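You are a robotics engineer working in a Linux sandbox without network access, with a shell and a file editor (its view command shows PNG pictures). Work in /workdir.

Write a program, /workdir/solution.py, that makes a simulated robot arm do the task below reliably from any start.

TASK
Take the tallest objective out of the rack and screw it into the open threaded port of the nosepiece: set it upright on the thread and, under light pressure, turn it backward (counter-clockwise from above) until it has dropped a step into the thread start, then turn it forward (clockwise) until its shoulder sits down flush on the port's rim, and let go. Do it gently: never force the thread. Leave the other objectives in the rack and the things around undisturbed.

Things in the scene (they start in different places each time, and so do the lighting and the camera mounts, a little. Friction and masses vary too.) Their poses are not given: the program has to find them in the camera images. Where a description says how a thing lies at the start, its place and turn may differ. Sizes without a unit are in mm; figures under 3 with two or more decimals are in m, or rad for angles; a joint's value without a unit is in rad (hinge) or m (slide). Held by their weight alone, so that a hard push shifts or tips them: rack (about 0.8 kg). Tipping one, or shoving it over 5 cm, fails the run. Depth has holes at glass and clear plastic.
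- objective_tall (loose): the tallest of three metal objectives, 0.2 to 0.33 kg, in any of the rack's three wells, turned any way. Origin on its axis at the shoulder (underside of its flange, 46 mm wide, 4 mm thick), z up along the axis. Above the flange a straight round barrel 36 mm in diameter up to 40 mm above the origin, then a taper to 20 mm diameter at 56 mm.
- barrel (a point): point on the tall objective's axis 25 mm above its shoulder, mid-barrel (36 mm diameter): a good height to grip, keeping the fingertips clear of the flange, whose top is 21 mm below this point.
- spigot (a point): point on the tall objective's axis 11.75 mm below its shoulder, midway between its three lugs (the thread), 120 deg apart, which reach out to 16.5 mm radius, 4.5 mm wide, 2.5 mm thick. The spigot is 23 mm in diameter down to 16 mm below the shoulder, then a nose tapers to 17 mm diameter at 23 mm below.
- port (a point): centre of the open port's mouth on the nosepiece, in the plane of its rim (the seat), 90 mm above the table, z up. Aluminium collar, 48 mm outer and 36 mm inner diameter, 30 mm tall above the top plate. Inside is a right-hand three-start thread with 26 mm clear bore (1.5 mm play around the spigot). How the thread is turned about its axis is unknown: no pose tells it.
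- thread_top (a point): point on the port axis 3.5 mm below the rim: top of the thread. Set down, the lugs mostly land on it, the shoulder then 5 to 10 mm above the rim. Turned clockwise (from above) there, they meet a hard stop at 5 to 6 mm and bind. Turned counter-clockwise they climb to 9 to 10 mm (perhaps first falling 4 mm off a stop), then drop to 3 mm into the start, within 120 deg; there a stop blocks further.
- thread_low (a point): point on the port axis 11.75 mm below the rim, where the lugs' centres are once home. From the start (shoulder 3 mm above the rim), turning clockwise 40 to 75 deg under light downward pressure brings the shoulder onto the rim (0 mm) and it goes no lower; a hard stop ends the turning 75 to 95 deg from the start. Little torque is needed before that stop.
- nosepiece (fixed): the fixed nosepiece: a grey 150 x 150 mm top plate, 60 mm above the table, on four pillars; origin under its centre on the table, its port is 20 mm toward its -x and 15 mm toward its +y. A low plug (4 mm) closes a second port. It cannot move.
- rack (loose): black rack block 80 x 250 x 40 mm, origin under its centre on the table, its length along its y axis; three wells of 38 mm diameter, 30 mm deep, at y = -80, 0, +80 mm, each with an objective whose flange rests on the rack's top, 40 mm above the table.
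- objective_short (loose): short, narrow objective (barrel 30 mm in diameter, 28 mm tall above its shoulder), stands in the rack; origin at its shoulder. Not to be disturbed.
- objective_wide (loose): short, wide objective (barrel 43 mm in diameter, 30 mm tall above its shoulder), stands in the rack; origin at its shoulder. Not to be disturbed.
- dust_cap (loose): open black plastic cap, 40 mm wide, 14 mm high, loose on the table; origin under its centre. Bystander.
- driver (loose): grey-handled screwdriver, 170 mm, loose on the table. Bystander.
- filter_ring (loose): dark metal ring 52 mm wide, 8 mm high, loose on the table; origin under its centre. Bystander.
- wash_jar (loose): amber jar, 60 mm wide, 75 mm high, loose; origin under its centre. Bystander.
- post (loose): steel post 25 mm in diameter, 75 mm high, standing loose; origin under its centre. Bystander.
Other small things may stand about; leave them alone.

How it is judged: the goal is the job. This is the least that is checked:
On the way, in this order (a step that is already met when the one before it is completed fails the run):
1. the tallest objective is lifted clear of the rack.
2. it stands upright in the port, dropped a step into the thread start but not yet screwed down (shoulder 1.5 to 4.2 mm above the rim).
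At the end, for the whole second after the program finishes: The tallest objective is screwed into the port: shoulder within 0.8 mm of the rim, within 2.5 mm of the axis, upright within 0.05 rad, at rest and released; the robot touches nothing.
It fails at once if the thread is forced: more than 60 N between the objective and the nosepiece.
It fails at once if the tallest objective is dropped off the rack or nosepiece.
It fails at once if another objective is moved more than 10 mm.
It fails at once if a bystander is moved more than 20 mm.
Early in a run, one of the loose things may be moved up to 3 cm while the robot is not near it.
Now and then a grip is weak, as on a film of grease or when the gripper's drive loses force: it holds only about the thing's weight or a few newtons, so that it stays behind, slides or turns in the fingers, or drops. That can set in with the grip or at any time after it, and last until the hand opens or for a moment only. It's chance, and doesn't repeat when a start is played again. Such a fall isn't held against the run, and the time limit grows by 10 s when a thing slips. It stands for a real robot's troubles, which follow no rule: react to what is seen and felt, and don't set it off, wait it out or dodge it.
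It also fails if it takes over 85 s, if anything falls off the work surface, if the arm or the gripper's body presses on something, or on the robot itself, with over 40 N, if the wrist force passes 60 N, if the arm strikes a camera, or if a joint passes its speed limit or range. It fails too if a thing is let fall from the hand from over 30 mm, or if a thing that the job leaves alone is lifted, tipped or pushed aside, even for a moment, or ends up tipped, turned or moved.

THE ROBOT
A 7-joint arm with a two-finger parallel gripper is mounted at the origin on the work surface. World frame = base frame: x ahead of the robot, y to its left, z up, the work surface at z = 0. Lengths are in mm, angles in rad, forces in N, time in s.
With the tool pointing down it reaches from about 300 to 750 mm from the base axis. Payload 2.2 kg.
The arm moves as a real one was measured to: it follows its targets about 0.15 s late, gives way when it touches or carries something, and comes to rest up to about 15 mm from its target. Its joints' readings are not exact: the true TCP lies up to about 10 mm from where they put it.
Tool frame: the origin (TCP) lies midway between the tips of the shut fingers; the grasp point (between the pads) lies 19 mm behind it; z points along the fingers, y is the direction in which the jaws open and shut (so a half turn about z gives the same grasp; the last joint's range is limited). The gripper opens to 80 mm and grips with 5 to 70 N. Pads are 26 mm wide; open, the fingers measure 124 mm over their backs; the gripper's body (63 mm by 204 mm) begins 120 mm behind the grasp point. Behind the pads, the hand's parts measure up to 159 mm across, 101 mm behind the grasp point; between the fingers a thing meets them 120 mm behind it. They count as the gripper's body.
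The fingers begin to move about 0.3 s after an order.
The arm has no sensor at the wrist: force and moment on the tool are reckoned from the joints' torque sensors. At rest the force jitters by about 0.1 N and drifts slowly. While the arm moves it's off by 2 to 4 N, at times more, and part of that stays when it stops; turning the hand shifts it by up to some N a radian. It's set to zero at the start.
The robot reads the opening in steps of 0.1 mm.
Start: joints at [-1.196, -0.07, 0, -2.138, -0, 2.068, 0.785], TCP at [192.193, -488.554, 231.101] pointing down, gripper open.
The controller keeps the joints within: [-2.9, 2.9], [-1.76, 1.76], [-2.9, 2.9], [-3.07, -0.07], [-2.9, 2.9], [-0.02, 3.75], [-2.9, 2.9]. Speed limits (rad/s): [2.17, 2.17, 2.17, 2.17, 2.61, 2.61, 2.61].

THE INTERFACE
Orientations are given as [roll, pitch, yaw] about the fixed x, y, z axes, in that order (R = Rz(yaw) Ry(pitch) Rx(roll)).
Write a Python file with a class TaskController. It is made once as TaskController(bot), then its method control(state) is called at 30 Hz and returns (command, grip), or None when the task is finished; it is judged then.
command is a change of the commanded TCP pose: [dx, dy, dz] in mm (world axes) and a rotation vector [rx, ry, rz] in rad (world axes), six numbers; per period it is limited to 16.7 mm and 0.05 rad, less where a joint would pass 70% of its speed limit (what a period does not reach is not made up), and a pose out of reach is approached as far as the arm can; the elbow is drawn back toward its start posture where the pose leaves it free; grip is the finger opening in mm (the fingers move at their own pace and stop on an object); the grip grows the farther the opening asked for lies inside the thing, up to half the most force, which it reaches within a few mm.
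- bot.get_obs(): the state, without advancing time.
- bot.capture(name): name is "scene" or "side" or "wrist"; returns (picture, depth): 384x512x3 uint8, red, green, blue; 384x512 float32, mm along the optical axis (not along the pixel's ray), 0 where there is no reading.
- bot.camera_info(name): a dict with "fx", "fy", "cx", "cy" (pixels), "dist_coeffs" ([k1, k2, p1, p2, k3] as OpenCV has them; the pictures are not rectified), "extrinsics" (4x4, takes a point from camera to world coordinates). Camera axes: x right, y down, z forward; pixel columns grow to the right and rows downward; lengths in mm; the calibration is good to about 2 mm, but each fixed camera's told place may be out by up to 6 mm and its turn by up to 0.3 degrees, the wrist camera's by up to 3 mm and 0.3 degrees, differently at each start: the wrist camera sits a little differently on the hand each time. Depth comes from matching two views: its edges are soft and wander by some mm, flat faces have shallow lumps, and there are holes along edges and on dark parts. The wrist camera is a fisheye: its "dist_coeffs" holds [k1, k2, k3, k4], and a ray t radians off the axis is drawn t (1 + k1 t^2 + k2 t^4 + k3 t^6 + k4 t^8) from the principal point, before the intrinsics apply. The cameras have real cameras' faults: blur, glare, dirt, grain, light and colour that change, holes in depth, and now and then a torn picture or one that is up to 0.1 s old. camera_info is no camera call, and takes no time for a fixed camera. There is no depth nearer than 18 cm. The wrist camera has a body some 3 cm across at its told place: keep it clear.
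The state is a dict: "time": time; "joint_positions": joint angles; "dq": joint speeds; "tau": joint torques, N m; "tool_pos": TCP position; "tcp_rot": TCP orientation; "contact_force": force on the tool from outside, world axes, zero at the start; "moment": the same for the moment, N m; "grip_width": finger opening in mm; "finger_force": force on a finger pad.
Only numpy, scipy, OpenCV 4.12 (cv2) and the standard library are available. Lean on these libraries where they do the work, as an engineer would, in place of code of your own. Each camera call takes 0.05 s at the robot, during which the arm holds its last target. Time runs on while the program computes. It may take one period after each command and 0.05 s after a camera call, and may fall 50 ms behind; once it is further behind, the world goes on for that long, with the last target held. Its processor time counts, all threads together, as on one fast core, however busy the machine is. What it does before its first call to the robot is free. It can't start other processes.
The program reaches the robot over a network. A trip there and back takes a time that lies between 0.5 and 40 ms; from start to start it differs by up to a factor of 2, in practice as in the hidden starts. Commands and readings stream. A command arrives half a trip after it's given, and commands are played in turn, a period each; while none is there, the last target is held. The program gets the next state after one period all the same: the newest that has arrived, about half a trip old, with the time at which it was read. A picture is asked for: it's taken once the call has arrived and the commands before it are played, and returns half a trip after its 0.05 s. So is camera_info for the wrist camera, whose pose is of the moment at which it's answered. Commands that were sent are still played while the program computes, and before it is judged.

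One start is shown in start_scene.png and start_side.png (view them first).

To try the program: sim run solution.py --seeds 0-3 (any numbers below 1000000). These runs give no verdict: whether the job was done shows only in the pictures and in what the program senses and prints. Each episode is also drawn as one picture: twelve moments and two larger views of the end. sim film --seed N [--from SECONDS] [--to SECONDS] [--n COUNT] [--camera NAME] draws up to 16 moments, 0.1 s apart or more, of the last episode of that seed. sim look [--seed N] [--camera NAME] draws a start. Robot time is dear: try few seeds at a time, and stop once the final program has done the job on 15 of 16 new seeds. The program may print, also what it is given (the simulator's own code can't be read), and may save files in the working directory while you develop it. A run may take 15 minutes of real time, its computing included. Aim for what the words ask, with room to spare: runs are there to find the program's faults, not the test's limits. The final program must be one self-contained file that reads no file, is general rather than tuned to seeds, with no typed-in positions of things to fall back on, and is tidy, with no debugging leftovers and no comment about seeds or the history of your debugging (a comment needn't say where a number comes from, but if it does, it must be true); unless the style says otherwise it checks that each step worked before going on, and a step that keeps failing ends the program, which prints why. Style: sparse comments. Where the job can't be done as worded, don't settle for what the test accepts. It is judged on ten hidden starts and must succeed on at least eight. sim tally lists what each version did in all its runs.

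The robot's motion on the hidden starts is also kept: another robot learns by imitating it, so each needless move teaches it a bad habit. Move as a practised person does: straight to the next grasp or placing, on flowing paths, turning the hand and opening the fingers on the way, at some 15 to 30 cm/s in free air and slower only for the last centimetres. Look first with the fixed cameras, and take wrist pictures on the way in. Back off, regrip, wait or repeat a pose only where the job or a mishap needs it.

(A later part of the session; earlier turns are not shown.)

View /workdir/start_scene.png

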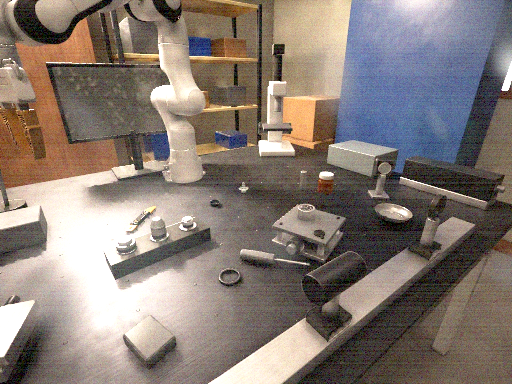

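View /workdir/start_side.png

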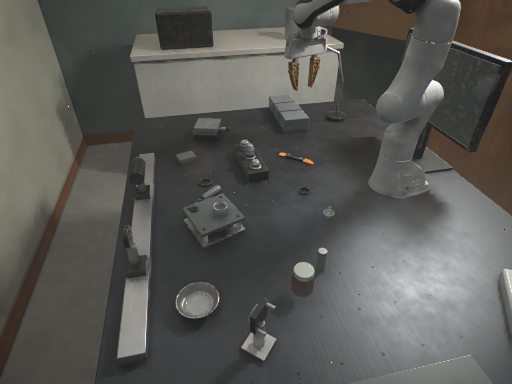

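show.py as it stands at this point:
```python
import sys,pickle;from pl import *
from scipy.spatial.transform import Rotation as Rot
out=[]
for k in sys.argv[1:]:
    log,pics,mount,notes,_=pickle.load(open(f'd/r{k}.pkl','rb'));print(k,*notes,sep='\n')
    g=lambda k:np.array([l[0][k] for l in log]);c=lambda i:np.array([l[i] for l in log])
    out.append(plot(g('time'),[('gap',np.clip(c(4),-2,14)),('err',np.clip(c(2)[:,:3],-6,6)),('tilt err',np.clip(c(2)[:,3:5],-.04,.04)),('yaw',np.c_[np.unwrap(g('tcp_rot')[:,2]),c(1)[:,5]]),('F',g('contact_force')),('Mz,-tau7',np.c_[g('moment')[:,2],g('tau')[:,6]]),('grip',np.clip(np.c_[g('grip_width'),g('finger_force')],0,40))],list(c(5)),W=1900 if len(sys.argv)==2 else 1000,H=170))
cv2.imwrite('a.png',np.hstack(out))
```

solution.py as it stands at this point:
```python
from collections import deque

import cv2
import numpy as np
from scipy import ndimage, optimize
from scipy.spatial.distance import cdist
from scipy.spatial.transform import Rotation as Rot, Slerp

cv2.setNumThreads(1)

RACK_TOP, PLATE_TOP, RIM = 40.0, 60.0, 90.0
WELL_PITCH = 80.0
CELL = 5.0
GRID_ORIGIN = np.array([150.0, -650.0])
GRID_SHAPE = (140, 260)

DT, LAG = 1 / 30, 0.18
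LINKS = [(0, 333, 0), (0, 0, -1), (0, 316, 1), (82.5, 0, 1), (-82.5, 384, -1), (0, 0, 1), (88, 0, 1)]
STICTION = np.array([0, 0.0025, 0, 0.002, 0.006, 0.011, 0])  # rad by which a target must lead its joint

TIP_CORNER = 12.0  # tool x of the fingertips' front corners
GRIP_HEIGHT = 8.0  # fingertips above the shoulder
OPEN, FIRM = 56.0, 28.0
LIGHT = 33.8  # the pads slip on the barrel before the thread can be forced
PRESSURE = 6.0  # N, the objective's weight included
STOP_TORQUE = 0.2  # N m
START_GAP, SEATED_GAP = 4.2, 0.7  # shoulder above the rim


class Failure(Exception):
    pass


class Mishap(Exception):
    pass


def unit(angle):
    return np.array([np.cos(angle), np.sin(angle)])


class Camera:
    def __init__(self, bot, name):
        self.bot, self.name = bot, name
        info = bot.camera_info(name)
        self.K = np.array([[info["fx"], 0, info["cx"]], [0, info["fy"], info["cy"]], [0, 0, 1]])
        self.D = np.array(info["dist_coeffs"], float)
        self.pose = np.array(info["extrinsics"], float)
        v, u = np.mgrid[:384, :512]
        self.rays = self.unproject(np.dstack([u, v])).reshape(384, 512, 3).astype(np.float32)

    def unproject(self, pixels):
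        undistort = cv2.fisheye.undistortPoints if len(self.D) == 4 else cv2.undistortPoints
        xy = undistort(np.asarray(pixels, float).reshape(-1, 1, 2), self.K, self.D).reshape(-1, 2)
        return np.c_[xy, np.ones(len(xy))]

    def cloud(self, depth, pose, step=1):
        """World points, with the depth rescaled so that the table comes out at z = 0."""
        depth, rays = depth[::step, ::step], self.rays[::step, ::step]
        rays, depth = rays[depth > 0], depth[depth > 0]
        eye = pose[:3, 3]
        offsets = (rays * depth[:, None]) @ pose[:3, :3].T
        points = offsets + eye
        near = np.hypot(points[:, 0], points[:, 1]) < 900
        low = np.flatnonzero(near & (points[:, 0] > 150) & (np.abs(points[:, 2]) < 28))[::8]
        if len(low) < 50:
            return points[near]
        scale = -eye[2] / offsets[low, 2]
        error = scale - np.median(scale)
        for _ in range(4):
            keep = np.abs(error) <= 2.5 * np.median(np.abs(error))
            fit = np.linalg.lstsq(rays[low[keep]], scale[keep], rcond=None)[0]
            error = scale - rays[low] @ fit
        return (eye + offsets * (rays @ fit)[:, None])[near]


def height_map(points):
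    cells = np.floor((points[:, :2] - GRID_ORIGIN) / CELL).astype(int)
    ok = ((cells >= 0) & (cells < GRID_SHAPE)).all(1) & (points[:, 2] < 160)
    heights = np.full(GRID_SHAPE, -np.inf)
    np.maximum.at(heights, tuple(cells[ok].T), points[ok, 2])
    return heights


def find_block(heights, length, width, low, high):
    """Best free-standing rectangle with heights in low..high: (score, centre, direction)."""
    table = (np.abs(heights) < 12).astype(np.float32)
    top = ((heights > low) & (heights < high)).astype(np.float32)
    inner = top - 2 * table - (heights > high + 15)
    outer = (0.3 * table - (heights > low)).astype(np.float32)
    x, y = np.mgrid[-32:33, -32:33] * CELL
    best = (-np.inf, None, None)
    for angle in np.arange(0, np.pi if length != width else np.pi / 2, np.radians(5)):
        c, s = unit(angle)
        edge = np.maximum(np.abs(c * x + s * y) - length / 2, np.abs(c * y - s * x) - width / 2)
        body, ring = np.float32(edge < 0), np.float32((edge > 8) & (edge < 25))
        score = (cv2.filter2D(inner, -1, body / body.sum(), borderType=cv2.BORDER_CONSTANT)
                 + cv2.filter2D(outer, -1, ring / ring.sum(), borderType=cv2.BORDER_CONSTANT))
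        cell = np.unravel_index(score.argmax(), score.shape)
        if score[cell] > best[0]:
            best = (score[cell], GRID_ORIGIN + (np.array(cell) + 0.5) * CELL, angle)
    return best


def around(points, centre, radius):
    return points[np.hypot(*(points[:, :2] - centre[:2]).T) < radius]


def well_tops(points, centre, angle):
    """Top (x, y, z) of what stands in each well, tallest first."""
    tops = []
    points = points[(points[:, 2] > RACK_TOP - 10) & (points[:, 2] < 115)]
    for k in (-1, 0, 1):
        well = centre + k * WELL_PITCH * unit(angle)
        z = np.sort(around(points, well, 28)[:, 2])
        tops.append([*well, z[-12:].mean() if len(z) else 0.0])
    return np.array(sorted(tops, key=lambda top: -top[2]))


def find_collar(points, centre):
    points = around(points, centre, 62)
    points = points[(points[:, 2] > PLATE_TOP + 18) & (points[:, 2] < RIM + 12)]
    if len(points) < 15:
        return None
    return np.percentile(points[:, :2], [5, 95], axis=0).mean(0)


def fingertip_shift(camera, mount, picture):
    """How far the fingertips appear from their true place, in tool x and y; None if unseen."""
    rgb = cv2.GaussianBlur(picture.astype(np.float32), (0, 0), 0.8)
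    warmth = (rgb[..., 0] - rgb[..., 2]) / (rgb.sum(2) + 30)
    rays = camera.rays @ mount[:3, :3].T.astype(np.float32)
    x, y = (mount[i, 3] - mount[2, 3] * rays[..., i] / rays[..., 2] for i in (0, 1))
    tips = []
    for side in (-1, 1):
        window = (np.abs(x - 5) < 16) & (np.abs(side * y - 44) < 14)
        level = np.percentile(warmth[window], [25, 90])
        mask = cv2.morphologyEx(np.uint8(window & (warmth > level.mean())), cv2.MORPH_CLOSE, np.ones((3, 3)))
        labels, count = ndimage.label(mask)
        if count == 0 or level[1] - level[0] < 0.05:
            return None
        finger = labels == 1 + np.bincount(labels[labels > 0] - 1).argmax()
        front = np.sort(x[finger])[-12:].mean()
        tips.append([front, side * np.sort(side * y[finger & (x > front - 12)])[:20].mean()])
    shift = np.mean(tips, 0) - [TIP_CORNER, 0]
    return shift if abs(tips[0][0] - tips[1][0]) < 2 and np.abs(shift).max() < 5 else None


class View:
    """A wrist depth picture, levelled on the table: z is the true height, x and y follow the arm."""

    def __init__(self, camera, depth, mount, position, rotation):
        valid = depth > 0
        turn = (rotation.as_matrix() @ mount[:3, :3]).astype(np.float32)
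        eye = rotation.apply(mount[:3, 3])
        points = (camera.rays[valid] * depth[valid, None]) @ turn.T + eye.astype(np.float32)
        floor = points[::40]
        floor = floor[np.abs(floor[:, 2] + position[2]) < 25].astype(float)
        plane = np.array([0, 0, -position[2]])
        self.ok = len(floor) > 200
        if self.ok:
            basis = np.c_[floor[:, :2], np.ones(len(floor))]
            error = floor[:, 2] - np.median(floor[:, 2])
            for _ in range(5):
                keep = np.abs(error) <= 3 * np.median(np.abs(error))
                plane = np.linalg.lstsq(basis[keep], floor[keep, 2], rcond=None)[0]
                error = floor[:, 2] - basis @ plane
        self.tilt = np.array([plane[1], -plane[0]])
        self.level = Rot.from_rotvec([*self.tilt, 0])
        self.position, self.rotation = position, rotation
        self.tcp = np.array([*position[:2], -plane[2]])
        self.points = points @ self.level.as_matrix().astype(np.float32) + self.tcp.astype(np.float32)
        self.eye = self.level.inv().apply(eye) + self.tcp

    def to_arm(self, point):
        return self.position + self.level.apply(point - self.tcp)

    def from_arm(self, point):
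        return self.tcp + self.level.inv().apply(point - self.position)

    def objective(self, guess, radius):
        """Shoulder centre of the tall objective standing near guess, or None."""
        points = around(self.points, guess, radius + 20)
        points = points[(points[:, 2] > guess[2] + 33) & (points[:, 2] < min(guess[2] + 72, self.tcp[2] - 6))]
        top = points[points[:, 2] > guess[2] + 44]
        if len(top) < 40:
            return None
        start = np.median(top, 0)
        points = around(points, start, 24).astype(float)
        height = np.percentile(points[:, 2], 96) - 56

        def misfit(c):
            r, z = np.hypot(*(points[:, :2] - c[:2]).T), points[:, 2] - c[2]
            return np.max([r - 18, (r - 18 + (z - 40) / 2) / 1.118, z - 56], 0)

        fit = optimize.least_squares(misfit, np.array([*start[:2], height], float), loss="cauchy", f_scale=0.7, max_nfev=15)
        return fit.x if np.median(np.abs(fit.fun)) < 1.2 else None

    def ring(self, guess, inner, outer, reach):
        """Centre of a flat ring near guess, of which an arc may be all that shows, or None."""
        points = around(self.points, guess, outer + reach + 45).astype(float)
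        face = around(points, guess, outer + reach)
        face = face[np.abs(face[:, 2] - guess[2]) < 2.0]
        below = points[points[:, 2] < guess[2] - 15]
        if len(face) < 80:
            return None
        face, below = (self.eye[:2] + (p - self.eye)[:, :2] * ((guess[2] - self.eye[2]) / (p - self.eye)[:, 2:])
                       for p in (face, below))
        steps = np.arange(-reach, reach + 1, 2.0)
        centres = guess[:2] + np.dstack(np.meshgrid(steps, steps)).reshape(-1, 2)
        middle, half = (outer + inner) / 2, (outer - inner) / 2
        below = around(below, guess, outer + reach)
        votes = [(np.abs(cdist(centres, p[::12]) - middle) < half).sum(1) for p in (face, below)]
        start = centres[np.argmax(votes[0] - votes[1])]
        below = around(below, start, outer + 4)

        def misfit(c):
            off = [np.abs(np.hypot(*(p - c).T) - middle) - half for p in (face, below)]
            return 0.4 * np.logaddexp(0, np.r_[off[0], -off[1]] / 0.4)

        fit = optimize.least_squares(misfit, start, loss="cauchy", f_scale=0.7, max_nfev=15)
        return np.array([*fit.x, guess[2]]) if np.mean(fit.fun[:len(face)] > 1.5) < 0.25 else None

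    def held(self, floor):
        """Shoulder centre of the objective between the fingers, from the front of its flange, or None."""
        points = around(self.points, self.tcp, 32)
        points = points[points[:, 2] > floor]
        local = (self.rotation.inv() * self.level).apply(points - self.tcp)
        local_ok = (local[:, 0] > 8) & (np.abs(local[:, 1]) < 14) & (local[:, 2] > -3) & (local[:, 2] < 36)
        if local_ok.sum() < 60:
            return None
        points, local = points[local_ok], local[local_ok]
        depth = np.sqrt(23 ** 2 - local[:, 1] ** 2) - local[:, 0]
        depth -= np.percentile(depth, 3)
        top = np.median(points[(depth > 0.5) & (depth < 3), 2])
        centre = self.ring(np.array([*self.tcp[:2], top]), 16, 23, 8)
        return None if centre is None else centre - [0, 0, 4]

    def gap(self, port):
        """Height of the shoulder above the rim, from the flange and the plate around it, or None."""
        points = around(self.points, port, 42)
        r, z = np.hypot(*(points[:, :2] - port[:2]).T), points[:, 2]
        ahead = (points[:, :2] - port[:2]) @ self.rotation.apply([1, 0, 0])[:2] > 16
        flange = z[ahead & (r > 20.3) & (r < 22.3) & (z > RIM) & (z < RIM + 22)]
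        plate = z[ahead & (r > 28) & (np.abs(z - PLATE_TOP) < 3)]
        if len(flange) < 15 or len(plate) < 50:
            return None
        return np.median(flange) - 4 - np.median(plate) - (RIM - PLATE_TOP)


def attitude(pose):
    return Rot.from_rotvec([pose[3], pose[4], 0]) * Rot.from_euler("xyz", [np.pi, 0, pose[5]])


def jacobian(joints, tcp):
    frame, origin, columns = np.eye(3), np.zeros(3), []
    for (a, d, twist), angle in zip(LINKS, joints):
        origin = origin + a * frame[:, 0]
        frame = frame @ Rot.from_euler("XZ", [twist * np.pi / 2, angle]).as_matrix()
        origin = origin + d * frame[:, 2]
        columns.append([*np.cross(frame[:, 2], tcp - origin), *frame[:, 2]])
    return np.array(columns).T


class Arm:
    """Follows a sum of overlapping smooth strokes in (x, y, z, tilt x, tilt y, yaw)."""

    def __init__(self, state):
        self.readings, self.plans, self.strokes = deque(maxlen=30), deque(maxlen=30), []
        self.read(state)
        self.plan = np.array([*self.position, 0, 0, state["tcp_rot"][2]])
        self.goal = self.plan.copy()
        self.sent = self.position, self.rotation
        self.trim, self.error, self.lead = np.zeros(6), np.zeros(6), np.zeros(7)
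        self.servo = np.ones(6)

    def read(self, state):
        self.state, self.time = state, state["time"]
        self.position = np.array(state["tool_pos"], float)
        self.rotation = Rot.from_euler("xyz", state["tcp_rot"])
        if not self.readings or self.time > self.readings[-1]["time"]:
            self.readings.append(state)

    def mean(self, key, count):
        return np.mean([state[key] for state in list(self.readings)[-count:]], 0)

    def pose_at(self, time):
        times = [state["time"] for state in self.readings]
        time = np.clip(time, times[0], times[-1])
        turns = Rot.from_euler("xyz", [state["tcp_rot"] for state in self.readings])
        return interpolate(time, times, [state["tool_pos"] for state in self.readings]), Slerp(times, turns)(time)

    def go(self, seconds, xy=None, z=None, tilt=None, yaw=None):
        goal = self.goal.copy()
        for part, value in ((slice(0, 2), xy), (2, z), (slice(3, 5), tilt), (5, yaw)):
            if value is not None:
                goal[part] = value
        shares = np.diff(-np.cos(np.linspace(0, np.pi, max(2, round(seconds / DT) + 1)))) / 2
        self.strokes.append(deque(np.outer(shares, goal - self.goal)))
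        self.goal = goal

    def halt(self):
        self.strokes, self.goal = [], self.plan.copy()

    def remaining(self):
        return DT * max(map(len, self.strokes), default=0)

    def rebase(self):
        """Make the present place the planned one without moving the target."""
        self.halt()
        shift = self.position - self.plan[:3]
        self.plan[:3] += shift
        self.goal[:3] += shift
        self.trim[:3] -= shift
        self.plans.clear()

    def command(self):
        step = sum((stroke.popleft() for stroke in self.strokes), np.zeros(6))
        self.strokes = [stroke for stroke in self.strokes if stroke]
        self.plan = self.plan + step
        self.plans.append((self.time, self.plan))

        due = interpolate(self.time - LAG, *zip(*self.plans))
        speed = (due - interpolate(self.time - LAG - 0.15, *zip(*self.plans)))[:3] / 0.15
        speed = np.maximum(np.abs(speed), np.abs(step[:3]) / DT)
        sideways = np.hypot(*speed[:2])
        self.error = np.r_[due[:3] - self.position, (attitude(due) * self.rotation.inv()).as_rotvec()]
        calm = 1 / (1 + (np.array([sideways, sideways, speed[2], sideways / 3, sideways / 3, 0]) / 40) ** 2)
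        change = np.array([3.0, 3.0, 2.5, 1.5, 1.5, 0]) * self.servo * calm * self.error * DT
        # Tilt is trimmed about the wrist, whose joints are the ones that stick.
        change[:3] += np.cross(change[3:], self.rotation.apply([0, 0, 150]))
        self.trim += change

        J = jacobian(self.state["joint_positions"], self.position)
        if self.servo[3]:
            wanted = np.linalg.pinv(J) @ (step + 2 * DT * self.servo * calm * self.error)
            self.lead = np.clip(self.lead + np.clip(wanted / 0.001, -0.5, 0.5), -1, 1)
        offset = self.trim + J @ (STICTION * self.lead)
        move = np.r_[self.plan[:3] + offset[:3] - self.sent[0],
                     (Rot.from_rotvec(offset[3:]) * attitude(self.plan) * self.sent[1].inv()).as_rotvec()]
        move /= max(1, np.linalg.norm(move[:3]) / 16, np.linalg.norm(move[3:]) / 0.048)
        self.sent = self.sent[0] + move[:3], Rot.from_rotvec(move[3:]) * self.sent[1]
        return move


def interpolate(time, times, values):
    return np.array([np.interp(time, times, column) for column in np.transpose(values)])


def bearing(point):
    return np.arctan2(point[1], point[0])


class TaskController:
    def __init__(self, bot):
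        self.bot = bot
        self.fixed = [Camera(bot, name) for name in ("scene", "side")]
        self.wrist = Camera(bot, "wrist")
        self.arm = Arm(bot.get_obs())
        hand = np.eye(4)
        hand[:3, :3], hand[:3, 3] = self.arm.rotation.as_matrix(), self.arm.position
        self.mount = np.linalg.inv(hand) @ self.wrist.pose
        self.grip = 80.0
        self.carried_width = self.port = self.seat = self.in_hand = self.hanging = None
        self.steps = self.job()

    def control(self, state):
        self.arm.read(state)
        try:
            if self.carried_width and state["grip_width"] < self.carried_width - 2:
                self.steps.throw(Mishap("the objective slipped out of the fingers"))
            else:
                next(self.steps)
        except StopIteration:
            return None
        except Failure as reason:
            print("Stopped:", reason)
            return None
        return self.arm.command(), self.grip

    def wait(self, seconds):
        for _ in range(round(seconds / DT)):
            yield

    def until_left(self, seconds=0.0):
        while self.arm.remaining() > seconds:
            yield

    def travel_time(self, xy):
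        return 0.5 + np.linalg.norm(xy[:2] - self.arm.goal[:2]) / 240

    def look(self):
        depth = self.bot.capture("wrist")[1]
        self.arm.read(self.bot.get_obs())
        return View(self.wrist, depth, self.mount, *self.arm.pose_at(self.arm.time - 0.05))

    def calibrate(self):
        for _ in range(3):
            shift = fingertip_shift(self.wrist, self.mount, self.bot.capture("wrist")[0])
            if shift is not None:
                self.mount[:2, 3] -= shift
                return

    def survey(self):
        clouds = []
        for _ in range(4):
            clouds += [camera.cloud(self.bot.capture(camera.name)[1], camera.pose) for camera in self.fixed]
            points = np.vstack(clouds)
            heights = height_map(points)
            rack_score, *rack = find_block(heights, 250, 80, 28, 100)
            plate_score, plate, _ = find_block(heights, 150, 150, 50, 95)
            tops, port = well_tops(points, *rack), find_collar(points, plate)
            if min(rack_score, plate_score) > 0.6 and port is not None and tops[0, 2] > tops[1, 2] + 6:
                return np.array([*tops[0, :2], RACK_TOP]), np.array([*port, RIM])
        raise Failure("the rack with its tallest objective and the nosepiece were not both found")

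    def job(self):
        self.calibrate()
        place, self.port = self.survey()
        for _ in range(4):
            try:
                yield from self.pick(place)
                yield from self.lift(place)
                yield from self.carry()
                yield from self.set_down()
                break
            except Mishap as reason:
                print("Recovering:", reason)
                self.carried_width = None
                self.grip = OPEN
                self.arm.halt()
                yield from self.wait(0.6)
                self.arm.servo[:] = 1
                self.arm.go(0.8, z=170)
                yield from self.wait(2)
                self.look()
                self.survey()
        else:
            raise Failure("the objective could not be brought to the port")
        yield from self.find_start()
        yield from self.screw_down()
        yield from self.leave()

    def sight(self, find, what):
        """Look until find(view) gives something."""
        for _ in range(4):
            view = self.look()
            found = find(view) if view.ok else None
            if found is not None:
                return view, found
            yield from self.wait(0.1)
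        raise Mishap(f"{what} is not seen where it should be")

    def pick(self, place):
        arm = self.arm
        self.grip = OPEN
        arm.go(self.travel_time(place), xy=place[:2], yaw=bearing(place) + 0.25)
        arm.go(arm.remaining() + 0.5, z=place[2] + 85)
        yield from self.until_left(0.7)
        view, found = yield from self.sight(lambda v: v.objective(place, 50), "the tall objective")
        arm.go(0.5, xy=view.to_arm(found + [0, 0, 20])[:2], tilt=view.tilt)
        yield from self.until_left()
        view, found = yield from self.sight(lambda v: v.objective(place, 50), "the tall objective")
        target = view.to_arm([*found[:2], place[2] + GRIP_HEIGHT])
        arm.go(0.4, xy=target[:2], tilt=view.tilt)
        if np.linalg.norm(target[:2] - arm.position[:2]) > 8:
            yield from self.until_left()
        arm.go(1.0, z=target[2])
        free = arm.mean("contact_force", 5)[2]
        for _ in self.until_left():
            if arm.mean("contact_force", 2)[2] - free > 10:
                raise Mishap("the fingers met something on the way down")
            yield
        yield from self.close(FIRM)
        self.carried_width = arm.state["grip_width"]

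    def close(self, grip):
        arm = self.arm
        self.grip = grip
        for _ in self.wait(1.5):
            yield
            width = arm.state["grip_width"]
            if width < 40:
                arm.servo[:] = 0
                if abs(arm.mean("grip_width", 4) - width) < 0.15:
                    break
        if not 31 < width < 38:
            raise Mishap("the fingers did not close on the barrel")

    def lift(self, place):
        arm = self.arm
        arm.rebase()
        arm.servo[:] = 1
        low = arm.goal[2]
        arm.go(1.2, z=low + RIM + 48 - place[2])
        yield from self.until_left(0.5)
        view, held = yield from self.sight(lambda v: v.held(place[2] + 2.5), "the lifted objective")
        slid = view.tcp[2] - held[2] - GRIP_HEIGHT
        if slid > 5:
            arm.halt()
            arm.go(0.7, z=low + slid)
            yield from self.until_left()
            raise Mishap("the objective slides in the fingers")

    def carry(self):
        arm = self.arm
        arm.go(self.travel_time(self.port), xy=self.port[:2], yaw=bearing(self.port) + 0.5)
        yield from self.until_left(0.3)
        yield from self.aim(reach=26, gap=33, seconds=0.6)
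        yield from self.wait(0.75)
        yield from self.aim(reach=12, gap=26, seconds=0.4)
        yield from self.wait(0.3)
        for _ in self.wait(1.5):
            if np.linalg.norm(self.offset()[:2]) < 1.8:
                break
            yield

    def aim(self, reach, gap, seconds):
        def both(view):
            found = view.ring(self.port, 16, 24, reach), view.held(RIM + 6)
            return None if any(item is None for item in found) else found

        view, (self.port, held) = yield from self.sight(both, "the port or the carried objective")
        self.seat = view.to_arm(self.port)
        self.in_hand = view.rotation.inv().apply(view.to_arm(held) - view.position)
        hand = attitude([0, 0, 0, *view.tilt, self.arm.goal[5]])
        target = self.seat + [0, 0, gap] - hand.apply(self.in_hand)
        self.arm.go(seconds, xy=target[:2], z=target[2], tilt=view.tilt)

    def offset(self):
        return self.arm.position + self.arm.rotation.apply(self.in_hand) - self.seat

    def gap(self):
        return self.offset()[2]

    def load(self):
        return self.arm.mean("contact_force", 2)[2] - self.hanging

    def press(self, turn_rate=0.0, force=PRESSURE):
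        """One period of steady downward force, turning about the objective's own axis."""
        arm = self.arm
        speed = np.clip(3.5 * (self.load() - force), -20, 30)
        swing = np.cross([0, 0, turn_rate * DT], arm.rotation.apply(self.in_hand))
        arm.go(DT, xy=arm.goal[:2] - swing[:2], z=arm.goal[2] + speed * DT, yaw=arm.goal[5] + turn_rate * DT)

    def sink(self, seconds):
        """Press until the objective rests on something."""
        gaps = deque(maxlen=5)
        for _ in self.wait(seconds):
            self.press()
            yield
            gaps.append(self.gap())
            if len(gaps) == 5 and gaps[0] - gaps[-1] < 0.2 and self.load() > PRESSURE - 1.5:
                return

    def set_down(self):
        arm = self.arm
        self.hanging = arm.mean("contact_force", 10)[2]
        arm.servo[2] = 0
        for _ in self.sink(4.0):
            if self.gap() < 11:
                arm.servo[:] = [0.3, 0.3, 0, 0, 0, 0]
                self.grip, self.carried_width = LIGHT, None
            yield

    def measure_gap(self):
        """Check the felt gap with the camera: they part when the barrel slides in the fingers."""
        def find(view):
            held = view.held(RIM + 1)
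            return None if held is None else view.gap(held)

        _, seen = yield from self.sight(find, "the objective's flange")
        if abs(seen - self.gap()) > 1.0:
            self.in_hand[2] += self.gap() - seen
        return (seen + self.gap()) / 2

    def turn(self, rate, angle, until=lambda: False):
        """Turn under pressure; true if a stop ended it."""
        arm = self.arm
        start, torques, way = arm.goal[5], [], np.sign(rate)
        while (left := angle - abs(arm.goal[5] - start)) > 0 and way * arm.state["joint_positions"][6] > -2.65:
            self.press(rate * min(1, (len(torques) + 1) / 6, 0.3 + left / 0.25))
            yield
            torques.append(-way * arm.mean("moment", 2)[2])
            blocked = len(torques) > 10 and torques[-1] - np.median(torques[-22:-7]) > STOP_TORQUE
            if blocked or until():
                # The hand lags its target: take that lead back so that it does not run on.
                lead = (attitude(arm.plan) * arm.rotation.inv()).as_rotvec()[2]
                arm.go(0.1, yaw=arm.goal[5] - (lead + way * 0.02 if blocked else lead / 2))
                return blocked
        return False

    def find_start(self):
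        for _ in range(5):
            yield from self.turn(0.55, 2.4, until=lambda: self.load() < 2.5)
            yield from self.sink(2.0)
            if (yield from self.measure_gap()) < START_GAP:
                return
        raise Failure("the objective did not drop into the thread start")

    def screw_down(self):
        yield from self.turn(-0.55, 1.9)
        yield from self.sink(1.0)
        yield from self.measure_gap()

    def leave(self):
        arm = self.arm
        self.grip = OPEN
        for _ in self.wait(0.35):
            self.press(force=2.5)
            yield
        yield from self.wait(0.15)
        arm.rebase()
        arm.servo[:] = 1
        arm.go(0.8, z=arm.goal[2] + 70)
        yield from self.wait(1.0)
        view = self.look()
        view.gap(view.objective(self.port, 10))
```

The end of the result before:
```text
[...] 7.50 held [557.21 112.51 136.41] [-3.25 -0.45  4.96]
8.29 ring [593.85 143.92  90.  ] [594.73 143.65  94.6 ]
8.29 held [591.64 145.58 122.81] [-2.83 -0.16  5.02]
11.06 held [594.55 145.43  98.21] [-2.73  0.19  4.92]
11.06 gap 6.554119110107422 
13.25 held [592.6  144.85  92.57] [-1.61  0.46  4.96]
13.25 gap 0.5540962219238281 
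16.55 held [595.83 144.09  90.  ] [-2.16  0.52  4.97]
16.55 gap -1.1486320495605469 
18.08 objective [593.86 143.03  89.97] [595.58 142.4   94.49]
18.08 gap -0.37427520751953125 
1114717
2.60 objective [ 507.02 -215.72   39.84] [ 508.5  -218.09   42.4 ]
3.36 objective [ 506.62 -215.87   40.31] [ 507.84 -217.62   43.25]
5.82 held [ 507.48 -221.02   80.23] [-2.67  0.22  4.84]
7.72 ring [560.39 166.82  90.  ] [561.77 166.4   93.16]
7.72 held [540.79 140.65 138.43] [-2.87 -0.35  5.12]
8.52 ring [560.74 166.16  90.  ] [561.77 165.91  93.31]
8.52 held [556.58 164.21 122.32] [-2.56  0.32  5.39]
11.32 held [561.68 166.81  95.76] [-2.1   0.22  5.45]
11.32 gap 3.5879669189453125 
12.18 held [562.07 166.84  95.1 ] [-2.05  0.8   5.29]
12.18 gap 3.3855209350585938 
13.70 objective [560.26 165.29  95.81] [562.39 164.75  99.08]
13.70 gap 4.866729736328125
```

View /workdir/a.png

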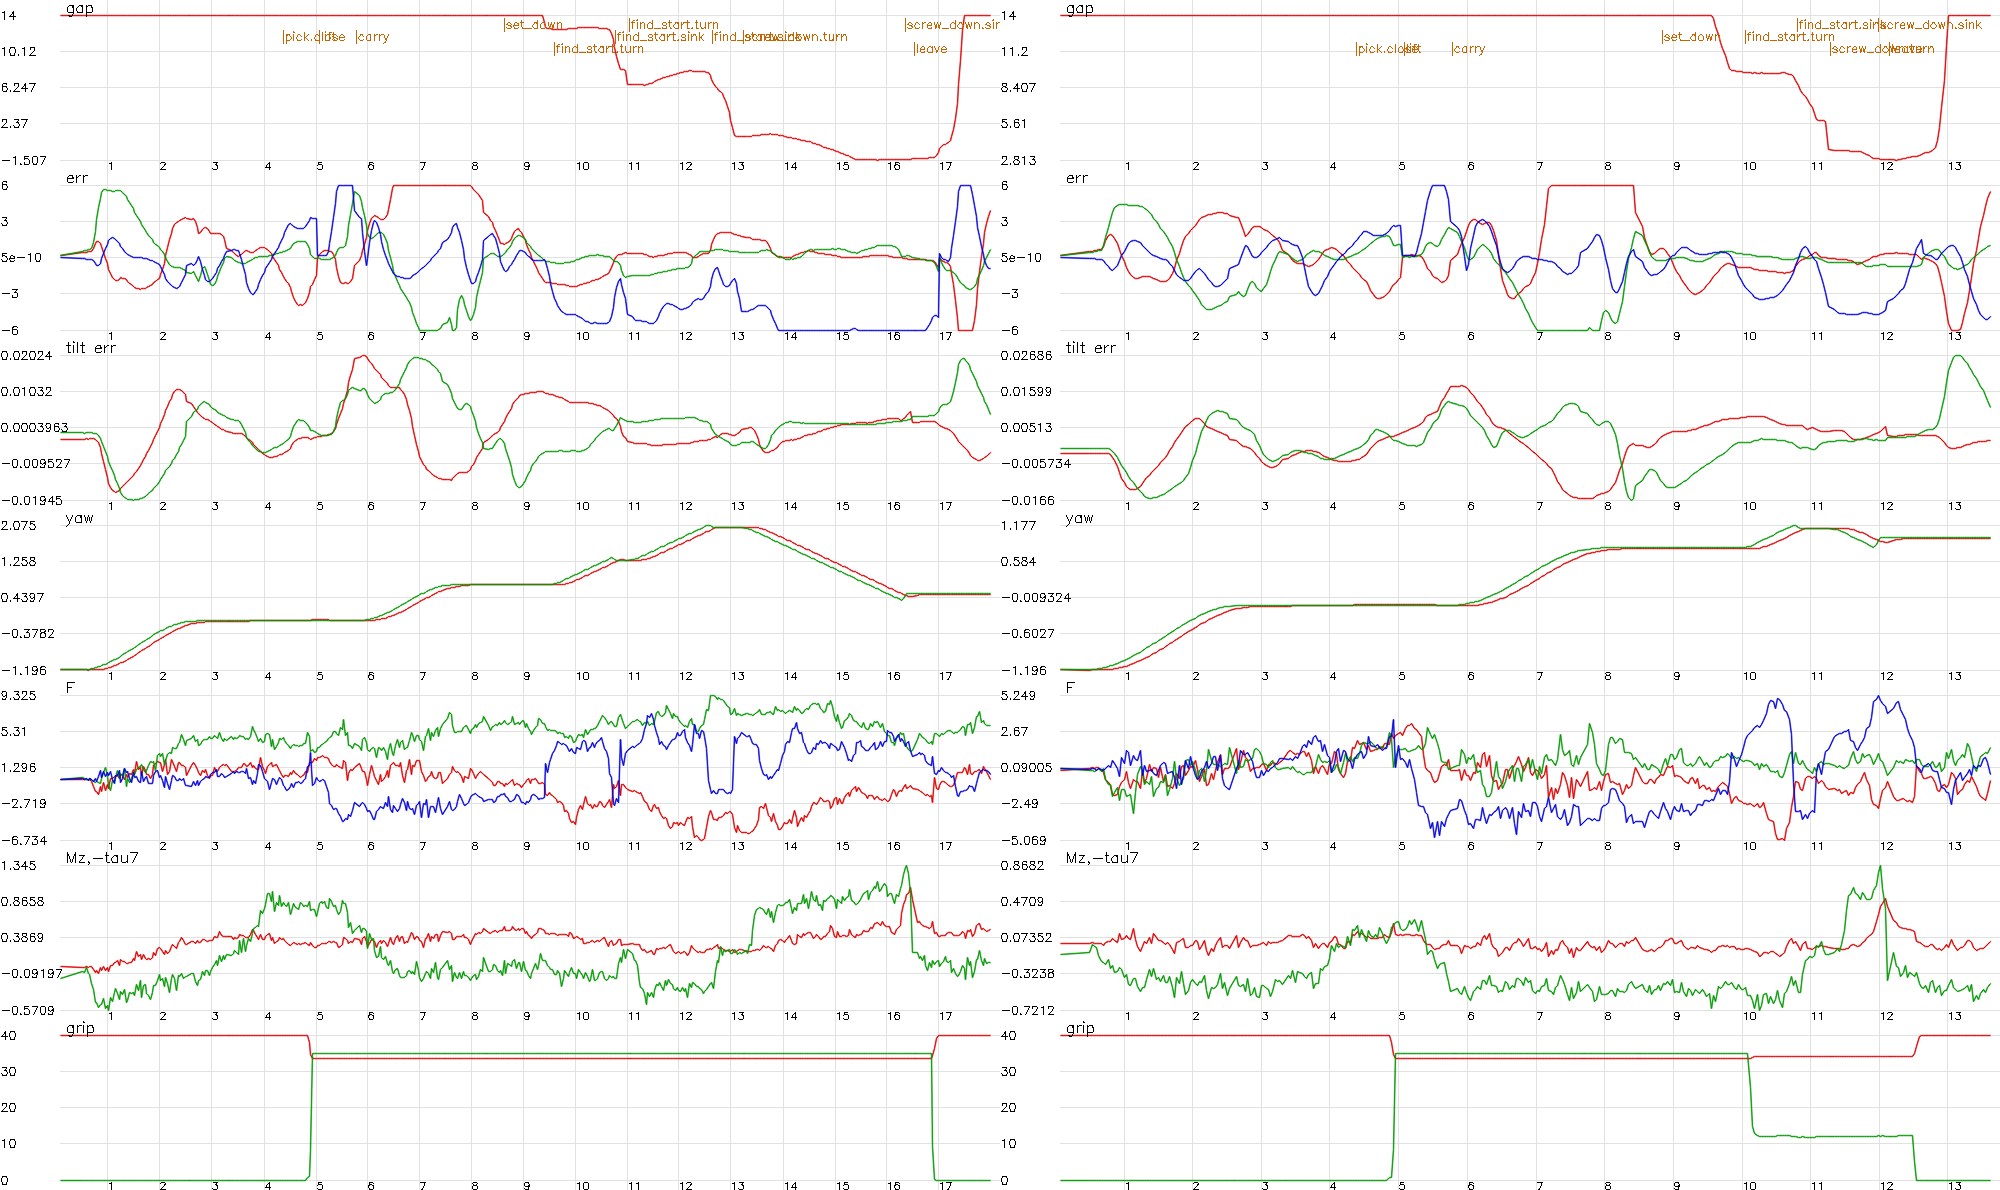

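```bash
cd /workdir; cat > ed.py <<'E'
s=open('solution.py').read()
def rep(a,b):
    global s
    assert s.count(a)==1,(s.count(a),a)
    s=s.replace(a,b)
def between(a,b,new):
    global s
    i=s.index(a);j=s.index(b,i) if b else len(s)
    s=s[:i]+new+s[j:]
def save(): open('solution.py','w').write(s)
E
python3 - <<'E'
from ed import *
rep("1 / 30, 0.18","1 / 30, 0.19")
rep("\n\nTIP_CORNER","\nEXTRA_LAG = np.array([0, 0.04, 0, 0.035, 0, 0.05, 0])  # s\nINERTIA = 0.005  # s^2\n\nTIP_CORNER")
rep("GRIP_HEIGHT = 8.0","GRIP_HEIGHT = 8.5")
rep("START_GAP, SEATED_GAP = 4.2, 0.7","THREAD_GAP, START_GAP, SEATED_GAP = 11.0, 4.3, 0.5")
rep("        self.servo = np.ones(6)\n","        self.servo, self.velocity = np.ones(6), np.zeros(3)\n")
between("        if self.servo[3]:","        move = np.r_",'''        inverse = np.linalg.pinv(J)
        if self.servo[3]:
            wanted = inverse @ (step + 2 * DT * self.servo * calm * self.error)
            self.lead = np.clip(self.lead + np.clip(wanted / 0.001, -0.5, 0.5), -1, 1)
        acceleration = (step[:3] / DT - self.velocity) / (2 * DT)
        self.velocity += acceleration * DT
        offset = self.trim + J @ (STICTION * self.lead + EXTRA_LAG * (inverse[:, :3] @ self.velocity))
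        offset[:3] += INERTIA * self.servo[:3] * acceleration
''')
between("    def gap(self, port):","\n\ndef attitude",'''    def rim_height(self, port):
        z = around(self.points, port, 45)[:, 2]
        z = z[np.abs(z - PLATE_TOP) < 3]
        return RIM + (np.median(z) - PLATE_TOP if len(z) > 100 else 0)
''')
rep('''        yield from self.find_start()
        yield from self.screw_down()
''','''        yield from self.screw_in()
''')
rep('''        yield from self.wait(0.75)
        yield from self.aim(reach=12, gap=26, seconds=0.4)
        yield from self.wait(0.3)
        for _ in self.wait(1.5):
            if np.linalg.norm(self.offset()[:2]) < 1.8:
                break
            yield
''','''        yield from self.wait(0.7)
''')
between("    def set_down(self):","    def leave(self):",'''    def set_down(self):
        arm = self.arm
        for _ in range(3):
            yield from self.aim(reach=12, gap=26, seconds=0.4)
            yield from self.wait(0.3)
            for _ in self.wait(1.5):
                if np.linalg.norm(self.offset()[:2]) < 1.8:
                    break
                yield
            self.hanging = arm.mean("contact_force", 10)[2]
            arm.servo[2] = 0
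            for _ in self.sink(4.0):
                if self.gap() < THREAD_GAP + 4:
                    arm.servo[:] = [0.4, 0.4, 0, 0, 0, 0]
                    self.grip, self.carried_width = LIGHT, None
                yield
            if self.grip == LIGHT:
                return
            yield from self.back_out()
        raise Failure("the objective does not enter the port")

    def back_out(self):
        arm = self.arm
        self.grip, self.carried_width = FIRM, arm.state["grip_width"]
        arm.rebase()
        arm.servo[:] = 1
        arm.go(1.0, z=arm.goal[2] + 33 - self.gap())
        yield from self.wait(1.2)

    def measure_gap(self):
        """Check the felt gap with the camera: they part when the barrel slides in the fingers."""
        view, held = yield from self.sight(lambda v: v.held(RIM + 1), "the objective's flange")
        seen = held[2] - view.rim_height(self.port)
        self.in_hand[2] += (self.gap() - seen) * (1 if abs(self.gap() - seen) > 0.8 else 0.6)
        return self.gap()

    def turn(self, way, angle):
        """Turn under pressure, and tell what ended it: "stop", "drop", "level" or "range"."""
        arm = self.arm
        start, torques, yaws, gaps = arm.goal[5], [], [], []
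        outcome = None
        while outcome is None:
            self.press(way * TURN_RATE * min(1, (len(torques) + 1) / 6))
            yield
            torques.append(-way * arm.mean("moment", 2)[2])
            yaws.append(abs(arm.goal[5] - start))
            gaps.append(self.gap())
            sloped = np.flatnonzero(np.abs(np.array(gaps) - gaps[-1]) > 0.15)
            level = yaws[-1] - (yaws[sloped[-1]] if len(sloped) else 0.2)
            if len(torques) > 8 and torques[-1] - np.median(torques[-22:-6]) > STOP_TORQUE:
                outcome = "stop"
            elif way == BACKWARD and self.load() < 2.5:
                outcome = "drop"
            elif level > (0.22 if gaps[-1] < SEATED_GAP and self.load() > 4 else 1.0):
                outcome = "level"
            elif yaws[-1] > angle or way * arm.state["joint_positions"][6] < -2.6:
                outcome = "range"
        # The hand lags its target: take that lead back so that it does not run on.
        lead = (attitude(arm.plan) * arm.rotation.inv()).as_rotvec()[2]
        arm.go(0.1, yaw=arm.goal[5] - (lead if outcome == "stop" else lead / 2))
        return outcome

    def screw_in(self):
        way = BACKWARD
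        for _ in range(10):
            outcome = yield from self.turn(way, 2.4 if way == BACKWARD else 1.9)
            yield from self.sink(2.0)
            gap = yield from self.measure_gap()
            print(f"Turned {'backward' if way == BACKWARD else 'forward'} ({outcome}): shoulder at {gap:.1f} mm")
            if way == FORWARD and gap < SEATED_GAP * (2 if outcome == "stop" else 1):
                return
            progress = way == BACKWARD and (outcome == "drop" or gap < START_GAP)
            way = FORWARD if gap < START_GAP else BACKWARD
            if gap > THREAD_GAP and not progress:
                yield from self.back_out()
                yield from self.set_down()
            elif outcome != "stop" and not progress:
                yield from self.regrip(gap)
        raise Failure("the objective does not run down the thread")

    def let_go(self):
        arm = self.arm
        self.grip = OPEN
        for _ in self.wait(1.5):
            if arm.state["grip_width"] > 44:
                break
            if arm.state["grip_width"] < 36:
                self.press(force=WEIGHT)
            yield
        else:
            raise Failure("the fingers do not open")
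        arm.rebase()
        arm.servo[:] = 1

    def regrip(self, gap):
        arm = self.arm
        yield from self.let_go()
        yaw = bearing(self.port) + 0.5
        arm.go(0.4 + 1.2 * abs(yaw - arm.goal[5]), xy=self.seat[:2], z=self.seat[2] + gap + GRIP_HEIGHT, yaw=yaw)
        yield from self.until_left()
        yield from self.wait(0.3)
        self.hanging = arm.mean("contact_force", 6)[2] - WEIGHT
        yield from self.close(LIGHT)
        self.in_hand = arm.rotation.inv().apply(self.seat + [0, 0, gap] - arm.position)
        arm.rebase()
        arm.servo[:2] = 0.4
        yield from self.sink(1.5)

''')
between("    def leave(self):",None,'''    def leave(self):
        yield from self.let_go()
        self.arm.go(0.7, z=self.arm.goal[2] + 70)
        yield from self.wait(0.85)
        self.look().objective(self.port, 10)
''')
rep("PRESSURE = 6.0  # N, the objective's weight included\n","WEIGHT, PRESSURE = 2.6, 6.0  # N; the pressure includes the objective's weight\nBACKWARD, FORWARD, TURN_RATE = 1, -1, 0.55\n")
save()
E
cat solution.py tail.py > dev.py; sim run dev.py --seeds 2-5; python3 show.py 1114717 1113940
```

View /workdir/a.png

```text
seed 2: ran (20.13 s, 0.28 s of it while the program computed)
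  peaks (forces smoothed over 0.04 s; joint_speed as a share of its limit): {'wrist_N': 7.29, 'joint_speed': 0.22}
  printed:
    Turned backward (drop): shoulder at 5.6 mm
    Turned backward (drop): shoulder at 2.4 mm
    Turned forward (level): shoulder at -0.2 mm
    log 1114717 | 18.83 objective [561.02 164.39  90.29] [563.16 163.92  93.45]
seed 3: ran (17.08 s, 0.33 s of it while the program computed)
  peaks (forces smoothed over 0.04 s; joint_speed as a share of its limit): {'wrist_N': 6.05, 'joint_speed': 0.22}
  printed:
    Turned backward (drop): shoulder at 1.9 mm
    Turned forward (level): shoulder at -0.2 mm
    log 1113940 | 15.73 objective [534.19 110.56  89.84] [535.96 110.11  95.48]
seed 4: ran (19.69 s, 0.29 s of it while the program computed)
  peaks (forces smoothed over 0.04 s; joint_speed as a share of its limit): {'wrist_N': 7.09, 'joint_speed': 0.35}
  printed:
    Turned backward (drop): shoulder at 5.1 mm
    Turned backward (drop): shoulder at 2.7 mm
    Turned forward (level): shoulder at -0.1 mm
    log 1111512 | 18.39 objective [658.41 138.79  89.57] [660.22 137.94  92.96]
seed 5: ran (21.72 s, 0.29 s of it while the program computed)
  peaks (forces smoothed over 0.04 s; joint_speed as a share of its limit): {'wrist_N': 8.08, 'joint_speed': 0.22}
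  printed:
    Turned backward (drop): shoulder at 5.4 mm
    Turned backward (stop): shoulder at 8.6 mm
    Turned backward (stop): shoulder at 8.7 mm
    Turned backward (drop): shoulder at 2.1 mm
    Turned forward (stop): shoulder at 1.4 mm
    Turned forward (stop): shoulder at 0.8 mm
    log 1101740 | 20.43 objective [538.26 325.71  89.38] [540.35 325.77  94.22]
seed 2 drawn, picture: /workdir/pics/film_16_2.png
seed 3 drawn, picture: /workdir/pics/film_16_3.png
seed 4 drawn, picture: /workdir/pics/film_16_4.png
seed 5 drawn, picture: /workdir/pics/film_16_5.png
4 run
1114717
2.60 objective [ 506.97 -215.8    39.89] [ 508.44 -218.17   42.51]
3.36 objective [ 506.56 -215.78   40.34] [ 507.83 -217.57   43.33]
5.82 held [ 507.14 -220.72   81.8 ] [-2.56 -0.4   8.66]
7.72 ring [560.49 166.99  90.  ] [561.98 166.53  93.07]
7.72 held [542.33 138.79 138.03] [-2.65 -0.48  8.79]
8.48 ring [560.75 166.63  90.  ] [561.92 166.33  93.26]
8.48 held [555.51 167.03 124.54] [-2.58 -0.31  9.04]
11.52 held [562.49 166.29  95.59] [-2.13  0.14  9.26]
14.71 held [559.34 166.07  92.61] [-1.4   0.02  9.04]
17.43 held [561.67 166.6   90.06] [-1.55 -0.24  8.87]
18.83 objective [561.02 164.39  90.29] [563.16 163.92  93.45]
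1113940
2.40 objective [ 477.22 -241.87   39.63] [ 478.47 -243.87   44.61]
3.17 objective [ 477.41 -241.89   39.85] [ 478.5  -243.35   45.33]
5.63 held [ 475.9  -246.26   82.54] [-3.2  -0.42  8.31]
7.40 ring [533.62 113.88  90.  ] [534.78 113.47  95.54]
7.40 held [514.17  76.16 137.31] [-3.32 -0.82  8.63]
8.17 ring [532.73 113.08  90.  ] [533.69 112.8   95.54]
8.17 held [527.79 115.31 124.73] [-3.32 -0.5   8.78]
11.67 held [533.24 113.51  91.78] [-2.   -0.04  9.19]
14.33 held [535.56 112.13  89.94] [-2.92 -1.02  8.48]
15.73 objective [534.19 110.56  89.84] [535.96 110.11  95.48]
```

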